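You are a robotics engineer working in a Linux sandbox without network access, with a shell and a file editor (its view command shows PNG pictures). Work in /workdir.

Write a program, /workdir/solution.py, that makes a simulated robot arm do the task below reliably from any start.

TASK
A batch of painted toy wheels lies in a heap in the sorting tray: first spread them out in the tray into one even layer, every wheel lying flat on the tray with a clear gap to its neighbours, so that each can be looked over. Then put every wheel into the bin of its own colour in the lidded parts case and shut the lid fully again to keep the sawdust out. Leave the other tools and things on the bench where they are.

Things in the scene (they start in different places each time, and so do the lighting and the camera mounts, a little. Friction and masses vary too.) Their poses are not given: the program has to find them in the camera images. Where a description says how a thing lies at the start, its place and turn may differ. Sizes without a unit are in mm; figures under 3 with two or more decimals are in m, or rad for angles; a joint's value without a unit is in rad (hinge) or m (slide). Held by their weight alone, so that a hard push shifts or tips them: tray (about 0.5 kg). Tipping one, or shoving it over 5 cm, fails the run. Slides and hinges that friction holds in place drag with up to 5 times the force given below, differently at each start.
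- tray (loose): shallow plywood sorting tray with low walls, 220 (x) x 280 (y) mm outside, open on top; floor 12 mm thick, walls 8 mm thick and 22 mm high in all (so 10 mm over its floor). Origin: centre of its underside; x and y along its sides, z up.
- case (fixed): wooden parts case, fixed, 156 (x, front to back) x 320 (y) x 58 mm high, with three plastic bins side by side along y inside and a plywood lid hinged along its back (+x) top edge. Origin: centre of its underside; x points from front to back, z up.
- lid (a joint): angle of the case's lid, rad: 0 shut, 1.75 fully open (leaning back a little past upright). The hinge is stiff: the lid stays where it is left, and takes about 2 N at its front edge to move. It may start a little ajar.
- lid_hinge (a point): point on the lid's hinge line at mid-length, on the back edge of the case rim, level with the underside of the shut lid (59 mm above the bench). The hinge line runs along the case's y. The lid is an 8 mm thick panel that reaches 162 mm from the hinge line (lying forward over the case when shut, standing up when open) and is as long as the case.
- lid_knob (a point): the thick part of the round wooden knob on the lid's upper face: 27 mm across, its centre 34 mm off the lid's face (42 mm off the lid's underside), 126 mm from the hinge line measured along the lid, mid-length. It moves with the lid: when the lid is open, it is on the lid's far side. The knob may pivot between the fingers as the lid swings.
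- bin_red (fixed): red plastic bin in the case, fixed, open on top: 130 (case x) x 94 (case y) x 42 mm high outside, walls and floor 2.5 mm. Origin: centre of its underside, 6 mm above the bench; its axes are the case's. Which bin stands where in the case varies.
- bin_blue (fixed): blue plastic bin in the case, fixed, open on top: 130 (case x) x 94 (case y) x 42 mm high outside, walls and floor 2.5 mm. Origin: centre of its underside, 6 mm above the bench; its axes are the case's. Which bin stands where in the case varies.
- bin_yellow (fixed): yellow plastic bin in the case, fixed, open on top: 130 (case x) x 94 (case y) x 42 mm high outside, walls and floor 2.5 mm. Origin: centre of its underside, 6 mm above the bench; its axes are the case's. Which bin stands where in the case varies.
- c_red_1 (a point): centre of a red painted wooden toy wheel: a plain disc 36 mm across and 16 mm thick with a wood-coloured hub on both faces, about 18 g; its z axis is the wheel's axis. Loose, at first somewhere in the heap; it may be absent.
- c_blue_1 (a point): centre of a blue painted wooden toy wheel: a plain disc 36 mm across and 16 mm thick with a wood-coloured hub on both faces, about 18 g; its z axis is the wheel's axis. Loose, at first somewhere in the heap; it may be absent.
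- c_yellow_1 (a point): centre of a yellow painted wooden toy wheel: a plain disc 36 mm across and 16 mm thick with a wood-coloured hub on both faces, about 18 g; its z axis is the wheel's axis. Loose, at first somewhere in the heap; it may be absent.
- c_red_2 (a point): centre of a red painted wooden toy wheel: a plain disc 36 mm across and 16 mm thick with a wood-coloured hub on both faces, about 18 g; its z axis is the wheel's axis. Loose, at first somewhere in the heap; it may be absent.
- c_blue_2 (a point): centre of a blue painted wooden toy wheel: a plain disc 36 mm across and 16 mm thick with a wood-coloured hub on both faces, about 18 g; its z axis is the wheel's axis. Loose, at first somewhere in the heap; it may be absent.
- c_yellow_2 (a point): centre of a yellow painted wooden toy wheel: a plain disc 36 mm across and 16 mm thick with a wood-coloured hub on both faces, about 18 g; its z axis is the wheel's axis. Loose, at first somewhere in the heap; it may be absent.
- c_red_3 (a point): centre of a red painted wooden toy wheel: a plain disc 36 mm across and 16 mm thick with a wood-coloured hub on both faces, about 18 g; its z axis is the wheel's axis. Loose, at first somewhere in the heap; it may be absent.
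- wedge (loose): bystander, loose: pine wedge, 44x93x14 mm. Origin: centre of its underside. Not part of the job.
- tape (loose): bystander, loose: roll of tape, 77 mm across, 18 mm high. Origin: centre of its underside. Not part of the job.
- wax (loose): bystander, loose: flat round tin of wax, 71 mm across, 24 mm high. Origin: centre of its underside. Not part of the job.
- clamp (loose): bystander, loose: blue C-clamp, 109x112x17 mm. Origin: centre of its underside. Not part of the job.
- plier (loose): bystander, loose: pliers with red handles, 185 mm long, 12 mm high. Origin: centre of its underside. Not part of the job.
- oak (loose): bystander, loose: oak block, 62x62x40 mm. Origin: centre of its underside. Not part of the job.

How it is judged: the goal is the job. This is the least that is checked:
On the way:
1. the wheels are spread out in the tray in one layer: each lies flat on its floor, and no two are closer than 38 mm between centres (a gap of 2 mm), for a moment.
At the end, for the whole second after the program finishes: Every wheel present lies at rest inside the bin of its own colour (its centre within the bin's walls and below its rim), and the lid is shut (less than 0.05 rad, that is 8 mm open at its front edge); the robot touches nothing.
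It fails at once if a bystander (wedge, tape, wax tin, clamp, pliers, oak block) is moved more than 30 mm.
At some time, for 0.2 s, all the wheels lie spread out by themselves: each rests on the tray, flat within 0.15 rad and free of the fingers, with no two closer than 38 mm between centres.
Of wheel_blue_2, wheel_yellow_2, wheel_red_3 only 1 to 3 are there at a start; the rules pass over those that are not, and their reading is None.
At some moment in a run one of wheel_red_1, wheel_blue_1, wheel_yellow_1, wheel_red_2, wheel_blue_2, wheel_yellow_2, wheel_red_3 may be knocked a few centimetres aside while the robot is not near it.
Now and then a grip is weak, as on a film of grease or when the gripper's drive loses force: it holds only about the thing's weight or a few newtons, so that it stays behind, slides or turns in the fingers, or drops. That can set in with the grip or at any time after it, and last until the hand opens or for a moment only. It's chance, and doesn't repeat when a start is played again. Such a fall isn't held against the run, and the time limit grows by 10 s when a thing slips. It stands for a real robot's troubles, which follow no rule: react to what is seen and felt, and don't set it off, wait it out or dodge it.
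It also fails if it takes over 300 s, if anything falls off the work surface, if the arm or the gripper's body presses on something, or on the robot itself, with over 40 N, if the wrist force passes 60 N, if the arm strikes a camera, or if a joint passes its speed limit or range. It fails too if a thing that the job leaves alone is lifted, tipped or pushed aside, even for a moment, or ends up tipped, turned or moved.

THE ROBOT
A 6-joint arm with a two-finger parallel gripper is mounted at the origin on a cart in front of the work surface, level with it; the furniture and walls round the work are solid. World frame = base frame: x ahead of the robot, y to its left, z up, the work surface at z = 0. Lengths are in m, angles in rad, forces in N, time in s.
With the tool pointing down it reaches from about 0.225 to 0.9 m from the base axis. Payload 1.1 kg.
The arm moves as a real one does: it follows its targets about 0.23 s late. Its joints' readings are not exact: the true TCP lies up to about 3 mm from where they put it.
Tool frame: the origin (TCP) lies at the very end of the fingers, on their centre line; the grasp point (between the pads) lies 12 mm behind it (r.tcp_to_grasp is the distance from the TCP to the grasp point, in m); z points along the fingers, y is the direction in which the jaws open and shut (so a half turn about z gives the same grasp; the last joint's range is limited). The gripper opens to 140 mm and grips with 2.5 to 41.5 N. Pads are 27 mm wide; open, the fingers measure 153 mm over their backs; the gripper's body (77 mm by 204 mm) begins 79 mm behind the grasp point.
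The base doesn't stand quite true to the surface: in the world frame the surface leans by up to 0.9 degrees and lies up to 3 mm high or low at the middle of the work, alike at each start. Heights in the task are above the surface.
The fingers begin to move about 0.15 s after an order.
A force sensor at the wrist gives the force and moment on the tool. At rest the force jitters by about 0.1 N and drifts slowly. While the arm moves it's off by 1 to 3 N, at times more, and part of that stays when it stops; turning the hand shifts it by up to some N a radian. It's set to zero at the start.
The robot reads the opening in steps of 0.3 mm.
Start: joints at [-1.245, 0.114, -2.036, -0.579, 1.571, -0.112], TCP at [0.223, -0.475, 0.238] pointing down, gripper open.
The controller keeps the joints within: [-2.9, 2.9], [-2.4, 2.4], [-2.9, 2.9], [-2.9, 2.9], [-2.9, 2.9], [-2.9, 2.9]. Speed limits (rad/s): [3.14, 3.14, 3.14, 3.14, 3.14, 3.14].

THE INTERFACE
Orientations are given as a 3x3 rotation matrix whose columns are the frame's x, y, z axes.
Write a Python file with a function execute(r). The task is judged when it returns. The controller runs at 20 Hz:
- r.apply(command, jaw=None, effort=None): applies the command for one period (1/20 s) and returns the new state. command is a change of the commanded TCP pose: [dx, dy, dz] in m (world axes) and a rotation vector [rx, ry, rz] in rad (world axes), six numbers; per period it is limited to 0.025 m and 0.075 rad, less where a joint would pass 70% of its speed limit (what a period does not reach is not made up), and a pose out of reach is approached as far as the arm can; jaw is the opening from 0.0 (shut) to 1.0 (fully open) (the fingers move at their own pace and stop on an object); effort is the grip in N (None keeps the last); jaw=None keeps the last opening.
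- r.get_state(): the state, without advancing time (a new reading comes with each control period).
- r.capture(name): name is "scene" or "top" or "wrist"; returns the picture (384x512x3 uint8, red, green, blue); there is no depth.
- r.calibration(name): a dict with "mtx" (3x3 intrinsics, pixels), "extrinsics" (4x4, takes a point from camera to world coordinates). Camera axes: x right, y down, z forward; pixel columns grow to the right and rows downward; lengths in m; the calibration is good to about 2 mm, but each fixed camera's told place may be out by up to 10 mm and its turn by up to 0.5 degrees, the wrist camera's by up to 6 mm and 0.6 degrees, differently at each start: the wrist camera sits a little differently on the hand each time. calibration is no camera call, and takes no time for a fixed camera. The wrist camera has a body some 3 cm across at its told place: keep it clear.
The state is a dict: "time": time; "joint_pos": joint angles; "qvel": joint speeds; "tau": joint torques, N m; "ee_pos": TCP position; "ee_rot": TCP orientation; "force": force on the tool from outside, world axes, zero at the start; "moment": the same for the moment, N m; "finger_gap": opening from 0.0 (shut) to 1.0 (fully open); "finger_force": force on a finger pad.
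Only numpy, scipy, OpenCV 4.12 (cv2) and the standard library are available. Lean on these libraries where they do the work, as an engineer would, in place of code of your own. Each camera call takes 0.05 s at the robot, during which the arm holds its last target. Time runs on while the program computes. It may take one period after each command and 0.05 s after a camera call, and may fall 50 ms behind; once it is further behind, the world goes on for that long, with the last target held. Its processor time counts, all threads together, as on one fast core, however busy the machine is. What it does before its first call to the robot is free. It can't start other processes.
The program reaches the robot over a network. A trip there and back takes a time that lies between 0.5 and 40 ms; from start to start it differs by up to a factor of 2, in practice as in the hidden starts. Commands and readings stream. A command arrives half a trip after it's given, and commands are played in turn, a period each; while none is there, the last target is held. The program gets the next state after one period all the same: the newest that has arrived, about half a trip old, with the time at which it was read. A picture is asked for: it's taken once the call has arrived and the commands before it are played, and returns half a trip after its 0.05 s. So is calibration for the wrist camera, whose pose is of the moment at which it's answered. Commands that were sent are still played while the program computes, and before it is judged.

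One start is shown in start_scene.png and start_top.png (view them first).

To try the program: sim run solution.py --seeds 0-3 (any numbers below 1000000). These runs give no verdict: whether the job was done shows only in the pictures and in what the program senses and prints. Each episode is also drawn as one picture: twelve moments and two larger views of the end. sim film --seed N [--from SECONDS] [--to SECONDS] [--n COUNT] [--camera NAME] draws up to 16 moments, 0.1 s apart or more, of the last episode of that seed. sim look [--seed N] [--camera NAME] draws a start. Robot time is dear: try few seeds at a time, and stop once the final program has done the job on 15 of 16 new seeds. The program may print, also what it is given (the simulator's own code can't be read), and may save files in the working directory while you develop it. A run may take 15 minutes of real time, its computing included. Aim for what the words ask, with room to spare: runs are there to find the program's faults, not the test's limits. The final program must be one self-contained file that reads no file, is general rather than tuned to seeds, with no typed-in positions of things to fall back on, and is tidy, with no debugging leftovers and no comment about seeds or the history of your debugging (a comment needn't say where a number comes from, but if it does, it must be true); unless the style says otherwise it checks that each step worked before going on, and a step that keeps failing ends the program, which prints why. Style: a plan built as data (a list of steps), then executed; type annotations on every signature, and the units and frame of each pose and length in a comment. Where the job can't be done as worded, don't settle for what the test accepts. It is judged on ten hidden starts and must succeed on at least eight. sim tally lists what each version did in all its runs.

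View /workdir/start_scene.png

View /workdir/start_top.png

```bash
cd /workdir; ls -la; sim --help; sim run --help; sim look --help; sim film --help; python3 -V; nproc
```

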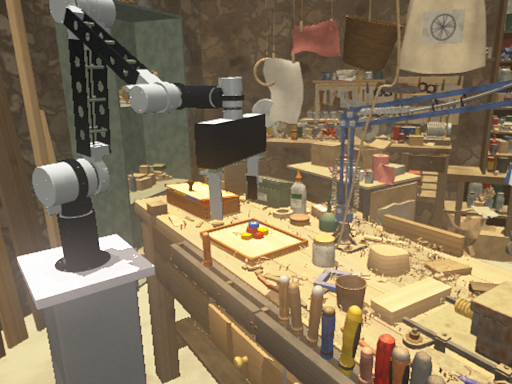

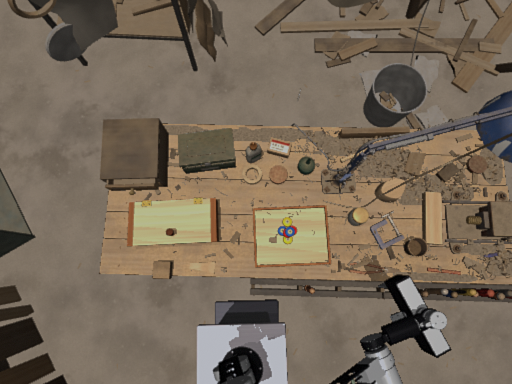

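```text
total 604
drwxr-xr-x  3 agent agent   4096 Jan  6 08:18 .
drwxr-xr-x 23 root  root    4096 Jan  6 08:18 ..
drwxr-xr-x  2 agent agent   4096 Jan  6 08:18 pics
-rw-r--r--  1 agent agent 331600 Jan  1  1970 start_scene.png
-rw-r--r--  1 agent agent 272171 Jan  1  1970 start_top.png
usage: sim [-h] {run,look,film,tally} ...

positional arguments:
  {run,look,film,tally}

options:
  -h, --help            show this help message and exit
usage: sim run [-h] [--seeds SEEDS] [--film] program

positional arguments:
  program

options:
  -h, --help     show this help message and exit
  --seeds SEEDS
  --film
usage: sim look [-h] [--seed SEED] [--camera CAMERA]

options:
  -h, --help       show this help message and exit
  --seed SEED
  --camera CAMERA
usage: sim film [-h] [--seed SEED] [--from START] [--to STOP] [--n N]
                [--camera CAMERA]

options:
  -h, --help       show this help message and exit
  --seed SEED
  --from START
  --to STOP
  --n N
  --camera CAMERA
Python 3.13.15
4
```

```bash
cd /workdir; cat > p0.py <<'E'
import numpy as np, cv2
def execute(r):
    np.set_printoptions(precision=4,suppress=True)
    s=r.get_state(); print(s); print(r.tcp_to_grasp, [a for a in dir(r) if a[0]!='_'])
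    for n in ("scene","top","wrist"):
        print(n,r.calibration(n))
        cv2.imwrite(f"d_{n}.png",r.capture(n)[...,::-1])
E
sim run p0.py --seeds 0; for s in 1 2 3 4 5 6; do sim look --seed $s --camera top; done; ls pics; python3 -c "import cv2,scipy,matplotlib"
```

```text
seed 0: ran (1.55 s)
  peaks (forces smoothed over 0.04 s; joint_speed as a share of its limit): {'wrist_N': 0.01, 'joint_speed': 0.0}
  printed:
    {'time': 0.0, 'joint_pos': array([-1.245 ,  0.1138, -2.037 , -0.5778,  1.5708, -0.112 ]), 'qvel': array([ 0.0005, -0.0004, -0.0006,  0.    , -0.0007,  0.    ]), 'tau': array([ -0.1926, -14.5155,  10.2518,  -2.1603,  -0.0165,   0.0057]), 'ee_pos': array([ 0.2223, -0.4747,  0.2377]), 'ee_rot': array([[ 0.424 , -0.9057, -0.0007],
           [-0.9057, -0.424 ,  0.0021],
           [-0.0022, -0.0003, -1.    ]]), 'force': array([0., 0., 0.]), 'moment': array([-0.0001, -0.001 ,  0.0006]), 'finger_force': 0.0, 'finger_gap': 1.000358063592094}
    0.0115 ['Unreachable', 'apply', 'calibration', 'capture', 'get_state', 'tcp_to_grasp']
    scene {'mtx': array([[409.4828,   0.    , 257.9394],
           [  0.    , 409.4828, 191.1982],
           [  0.    ,   0.    ,   1.    ]]), 'extrinsics': array([[ 0.7923, -0.1785,  0.5834, -0.2667],
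           [-0.6094, -0.1854,  0.7709, -1.1965],
           [-0.0295, -0.9663, -0.2557,  0.4758],
           [ 0.    ,  0.    ,  0.    ,  1.    ]])}
    top {'mtx': array([[368.7573,   0.    , 253.3543],
           [  0.    , 368.7573, 193.6435],
           [  0.    ,   0.    ,   1.    ]]), 'extrinsics': array([[-0.0002, -0.9804,  0.1969,  0.3421],
           [-1.    ,  0.0016,  0.0069, -0.0587],
           [-0.007 , -0.1969, -0.9804,  1.3924],
           [ 0.    ,  0.    ,  0.    ,  1.    ]])}
    wrist {'mtx': array([[357.5556,   0.    , 258.372 ],
           [  0.    , 357.5556, 190.6199],
           [  0.    ,   0.    ,   1.    ]]), 'extrinsics': array([[-0.9055, -0.4072, -0.1195,  0.2714],
           [-0.4244,  0.869 ,  0.2543, -0.5422],
           [ 0.0003,  0.2809, -0.9597,  0.4096],
           [ 0.    ,  0.    ,  0.    ,  1.    ]])}
1 run
picture: /workdir/pics/look_1.png
picture: /workdir/pics/look_2.png
picture: /workdir/pics/look_3.png
picture: /workdir/pics/look_4.png
picture: /workdir/pics/look_5.png
picture: /workdir/pics/look_6.png
look_1.png
look_2.png
look_3.png
look_4.png
look_5.png
look_6.png
Traceback (most recent call last):
  File "<string>", line 1, in <module>
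    import cv2,scipy,matplotlib
ModuleNotFoundError: No module named 'matplotlib'
```

```bash
cd /workdir; python3 -c "
import cv2,numpy as np
ims=[cv2.imread(f'pics/look_{i}.png') for i in range(1,7)]
print(ims[0].shape)
ims=[cv2.resize(i[110:330,90:440],None,fx=2.4,fy=2.4,interpolation=cv2.INTER_CUBIC) for i in ims]
cv2.imwrite('m.png',np.vstack([np.hstack(ims[i:i+2]) for i in (0,2,4)]))"
```

View /workdir/m.png

View /workdir/d_wrist.png

```text
(384, 512, 3)
```

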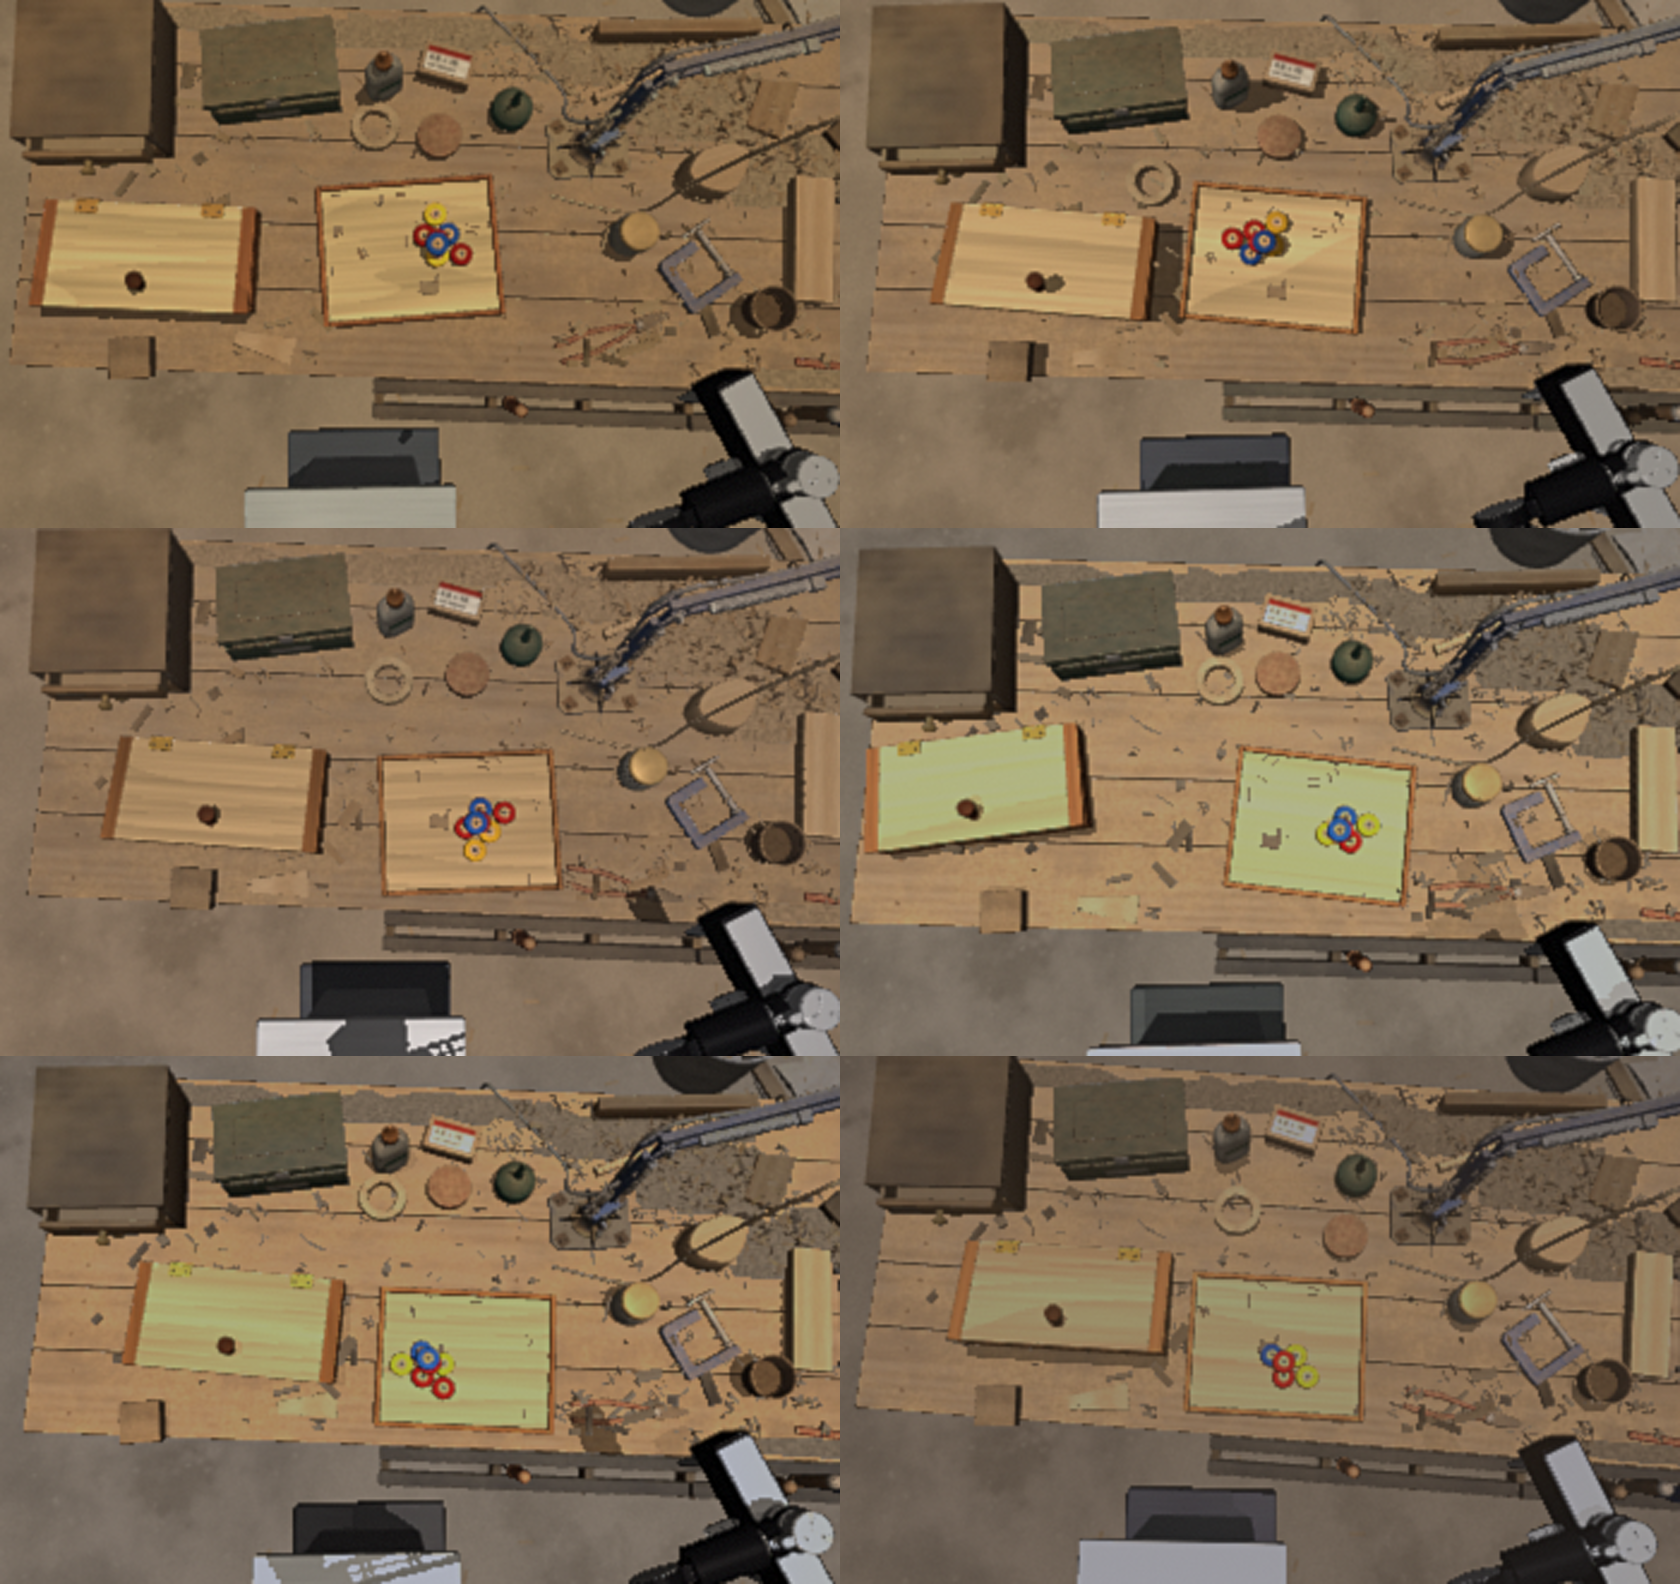

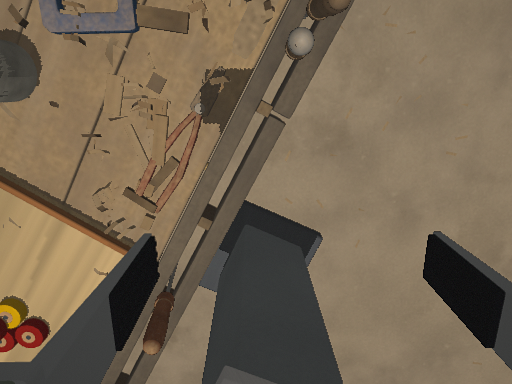

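```bash
cd /workdir; mkdir -p dat; cat > lib0.py <<'E'
E
cat > p1.py <<'E'
import numpy as np, cv2, pickle, time
from scipy.spatial.transform import Rotation as Ro
def down(y): return np.array([[np.cos(y),np.sin(y),0],[np.sin(y),-np.cos(y),0],[0,0,-1.]])
def execute(r):
    np.set_printoptions(precision=4,suppress=True)
    s=r.get_state(); P=s['ee_pos'].copy(); R=s['ee_rot'].copy(); D=[]; L=[]
    def cap(n,tag):
        im=r.capture(n); D.append(dict(tag=tag,cam=n,im=im,cal=r.calibration(n),s=r.get_state()))
    def mv(p,yaw,jaw=None,v=.25,w=12):
        nonlocal P,R
        p=np.array(p,float); rv=Ro.from_matrix(down(yaw)@R.T).as_rotvec(); d=p-P
        n=int(max(np.linalg.norm(d)/v*20*1.5,np.linalg.norm(rv)/.06*1.5,4))
        u=np.linspace(0,1,n+1); u=np.diff(3*u*u-2*u**3)
        for k in u: s=r.apply(np.r_[d*k,rv*k],jaw); L.append(s)
        P=p;R=down(yaw)
        for i in range(w): s=r.apply(np.zeros(6)); L.append(s)
        print(round(s['time'],2),'err',s['ee_pos']-P,Ro.from_matrix(s['ee_rot']@R.T).as_rotvec(),s['force'],s['joint_pos'],s['finger_gap'])
    cap('top','start');cap('scene','start');cap('wrist','start')
    c=r.calibration('top')
    def bp(u,v,z):
        d=c['extrinsics'][:3,:3]@np.linalg.inv(c['mtx'])@[u,v,1];o=c['extrinsics'][:3,3];return o+d*(z-o[2])/d[2]
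    im=D[0]['im'].astype(int); m=(im[...,2]>im[...,0]+50); m[:190]=0;m[280:]=0;m[:,340:]=0;m[:,:200]=0
    v,u=np.nonzero(m); h=bp(u.mean(),v.mean(),.03); print(h)
    mv([h[0]-.02,h[1],.2],0);cap('wrist','t0')
    mv([h[0]-.02,h[1],.11],0);cap('wrist','t1')
    mv([h[0],h[1],.11],1.2);cap('wrist','t2')
    mv([h[0],h[1],.11],-1.2);cap('wrist','t3')
    for j in (.6,.35,0):
        mv([h[0],h[1],.11],-1.2,jaw=j,w=20);cap('wrist',f'j{j}')
    mv([.5,.3,.25],0,jaw=1);cap('wrist','c0');cap('top','c0');cap('scene','c0')
    mv([.5,.3,.15],0,jaw=1);cap('wrist','c1')
    pickle.dump((D,L),open(f'dat/p1_{int(time.time())}.pk','wb'))
E
sim run p1.py --seeds 0; cat > show.py <<'E'
import pickle,sys,cv2,numpy as np
def mont(ims,n=3,f=1,out='m.png'):
    ims=[cv2.resize(i,None,fx=f,fy=f,interpolation=cv2.INTER_CUBIC) for i in ims]
    while len(ims)%n: ims.append(ims[0]*0)
    cv2.imwrite(out,np.vstack([np.hstack(ims[i:i+n]) for i in range(0,len(ims),n)])[...,::-1])
if __name__=='__main__':
    D,L=pickle.load(open(sys.argv[1],'rb'))
    mont([d['im'] for d in D[3:]],3,1.25)
E
python3 show.py dat/p1_*.pk
```

View /workdir/m.png

```text
seed 0: ran (20.61 s)
  peaks (forces smoothed over 0.04 s; joint_speed as a share of its limit): {'wrist_N': 0.94, 'joint_speed': 0.38}
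  printed:
    [ 0.4823 -0.1404  0.03  ]
    3.29 err [ 0.0001 -0.001   0.0008] [-0.0003 -0.0022 -0.0008] [-1.9272 -0.6913 -0.1701] [-0.4188  0.0842 -2.1946 -0.7101  1.5714 -0.418 ] 1.000358063592094
    4.5 err [ 0.0007 -0.0009  0.0018] [-0.0009 -0.0036  0.    ] [-1.7383 -0.703  -0.0368] [-0.418   0.282  -2.2926 -1.0074  1.5715 -0.4181] 1.000358063592094
    6.66 err [ 0.0002 -0.0007  0.0007] [ 0.0018 -0.0011 -0.001 ] [-2.0408 -2.4822  0.0573] [-0.4025  0.3152 -2.2417 -0.9865  1.5729 -1.6015] 1.000358063592094
    10.36 err [ 0.0003 -0.0007  0.0008] [-0.0019 -0.0003  0.0005] [ 0.0274 -0.1348  0.0043] [-0.4007  0.3156 -2.2415 -0.9873  1.5692  0.7988] 1.000358063592094
    11.66 err [ 0.0002 -0.0007  0.0007] [-0.002  -0.0004  0.    ] [-0.0399  0.0893 -0.0257] [-0.4007  0.3156 -2.242  -0.9879  1.5691  0.7993] 0.600651675737611
    12.97 err [ 0.0002 -0.0007  0.0007] [-0.0021 -0.0004  0.    ] [ 0.0228  0.0451 -0.0658] [-0.4007  0.3156 -2.242  -0.9879  1.569   0.7993] 0.34947006588370094
    14.28 err [ 0.0002 -0.0007  0.0007] [-0.0021 -0.0004  0.    ] [ 0.0768  0.1289 -0.1311] [-0.4007  0.3156 -2.242  -0.9879  1.569   0.7993] 0.004368375823546262
    17.73 err [ 0.0003 -0.001   0.0007] [-0.0004 -0.0021 -0.0006] [-2.1253 -0.7313 -0.569 ] [ 0.4383  0.22   -1.8689 -0.5199  1.5696  0.4389] 1.000358063592094
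    19.19 err [ 0.0005 -0.0006  0.0017] [ 0.0002 -0.0031  0.    ] [-2.029  -0.4943 -0.0256] [ 0.4388  0.3675 -1.9886 -0.7882  1.5697  0.4388] 1.000358063592094
seed 0 drawn, picture: /workdir/pics/film_2_0.png
1 run
```

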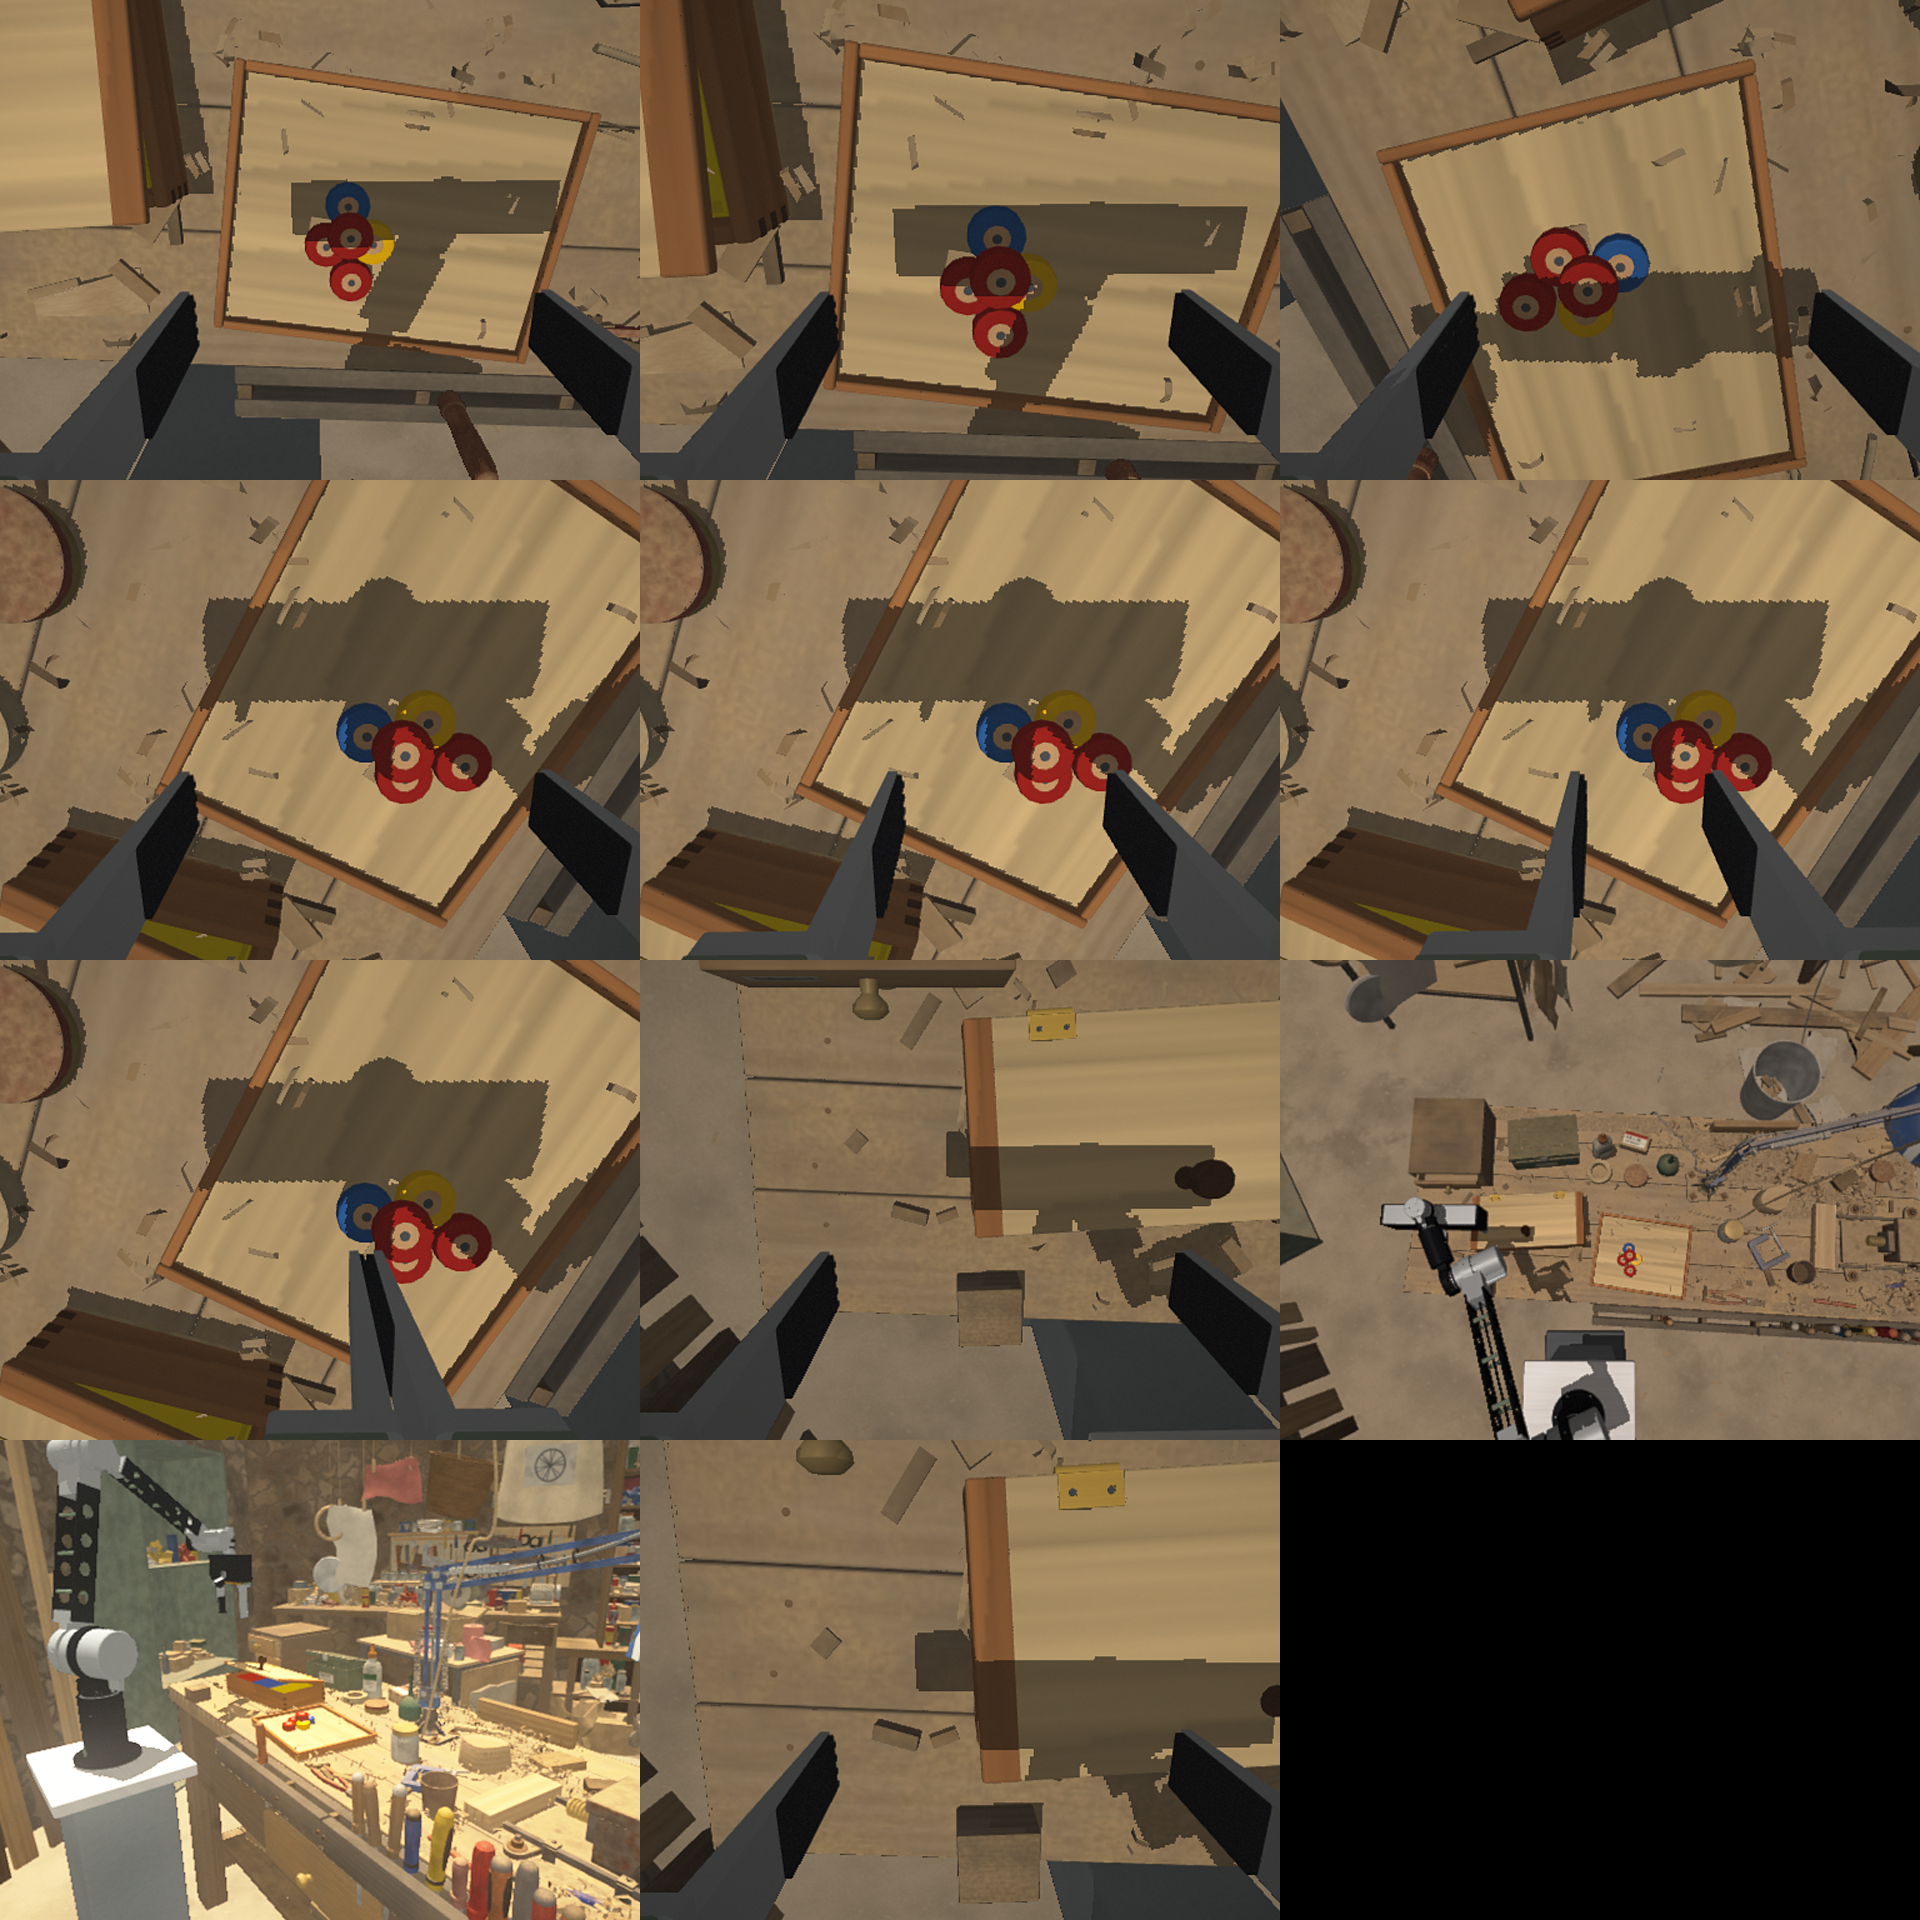

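```bash
cd /workdir; cat > a.py <<'E'
import pickle,glob,numpy as np,cv2
from show import mont
np.set_printoptions(precision=4,suppress=True,linewidth=150)
D,L=pickle.load(open(glob.glob('dat/p1*')[0],'rb'))
for d in D:
    if d['cam']=='wrist':
        T=np.eye(4);T[:3,:3]=d['s']['ee_rot'];T[:3,3]=d['s']['ee_pos']
        print(d['tag'],(np.linalg.inv(T)@d['cal']['extrinsics'])[:3].ravel())
mont([D[4]['im'][150:300,220:370],D[5]['im'][160:310,150:300],D[6]['im'][140:290,255:405],D[9]['im'][220:370,230:380],D[2]['im'][220:370,50:200],D[2]['im'][220:370,362:512]],3,4.2)
im=D[4]['im']
for n,(u,v) in dict(redlit=(247,235),redsh=(300,215),blue=(285,175),yelsh=(322,225),yel=(305,243),hub=(282,268),hubsh=(281,226),pin=(288,268),floor=(350,120),floorsh=(380,190),rim=(168,100),bench=(300,20),pad=(130,290),fing=(70,320)).items(): print(n,im[v,u])
print([ (round(s['time'],2),round(s['finger_gap'],2)) for s in L if 10.3<s['time']<11.7])
E
python3 a.py
```

View /workdir/m.png

View /workdir/pics/film_2_0.png

```text
start [ 0.0005 -0.9603 -0.2788  0.0815  1.      0.0003  0.0007 -0.0159 -0.0006 -0.2788  0.9603 -0.1721]
t0 [ 0.0005 -0.9603 -0.2788  0.0815  1.      0.0003  0.0007 -0.0159 -0.0006 -0.2788  0.9603 -0.1721]
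t1 [ 0.0005 -0.9604 -0.2788  0.0815  1.      0.0003  0.0007 -0.0159 -0.0006 -0.2788  0.9604 -0.1721]
t2 [ 0.0005 -0.9603 -0.2788  0.0815  1.      0.0003  0.0007 -0.0159 -0.0006 -0.2788  0.9603 -0.1721]
t3 [ 0.0005 -0.9603 -0.2788  0.0815  1.      0.0003  0.0007 -0.0159 -0.0006 -0.2788  0.9603 -0.1721]
j0.6 [ 0.0005 -0.9603 -0.2788  0.0815  1.      0.0003  0.0007 -0.0159 -0.0006 -0.2788  0.9603 -0.1721]
j0.35 [ 0.0005 -0.9603 -0.2788  0.0815  1.      0.0003  0.0007 -0.0159 -0.0006 -0.2788  0.9603 -0.1721]
j0 [ 0.0005 -0.9603 -0.2788  0.0815  1.      0.0003  0.0007 -0.0159 -0.0006 -0.2788  0.9603 -0.1721]
c0 [ 0.0005 -0.9603 -0.2788  0.0815  1.      0.0003  0.0007 -0.0159 -0.0006 -0.2788  0.9603 -0.1721]
c1 [ 0.0005 -0.9604 -0.2788  0.0815  1.      0.0003  0.0007 -0.0159 -0.0006 -0.2788  0.9604 -0.1721]
redlit [137  31  26]
redsh [66 19 15]
blue [24 39 61]
yelsh [97 75 10]
yel [200 153  10]
hub [173 132  92]
hubsh [84 65 46]
pin [66 67 67]
floor [167 140 100]
floorsh [81 69 50]
rim [119  79  47]
bench [137 114  83]
pad [17 15 15]
fing [61 62 61]
[(10.31, 1.0), (10.36, 1.0), (10.51, 1.0), (10.56, 1.0), (10.61, 1.0), (10.66, 0.99), (10.71, 0.94), (10.76, 0.87), (10.81, 0.79), (10.86, 0.72), (10.91, 0.65), (10.96, 0.62), (11.01, 0.61), (11.06, 0.6), (11.11, 0.6), (11.16, 0.6), (11.21, 0.6), (11.26, 0.6), (11.31, 0.6), (11.36, 0.6), (11.41, 0.6), (11.46, 0.6), (11.51, 0.6), (11.56, 0.6), (11.61, 0.6), (11.66, 0.6)]
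```

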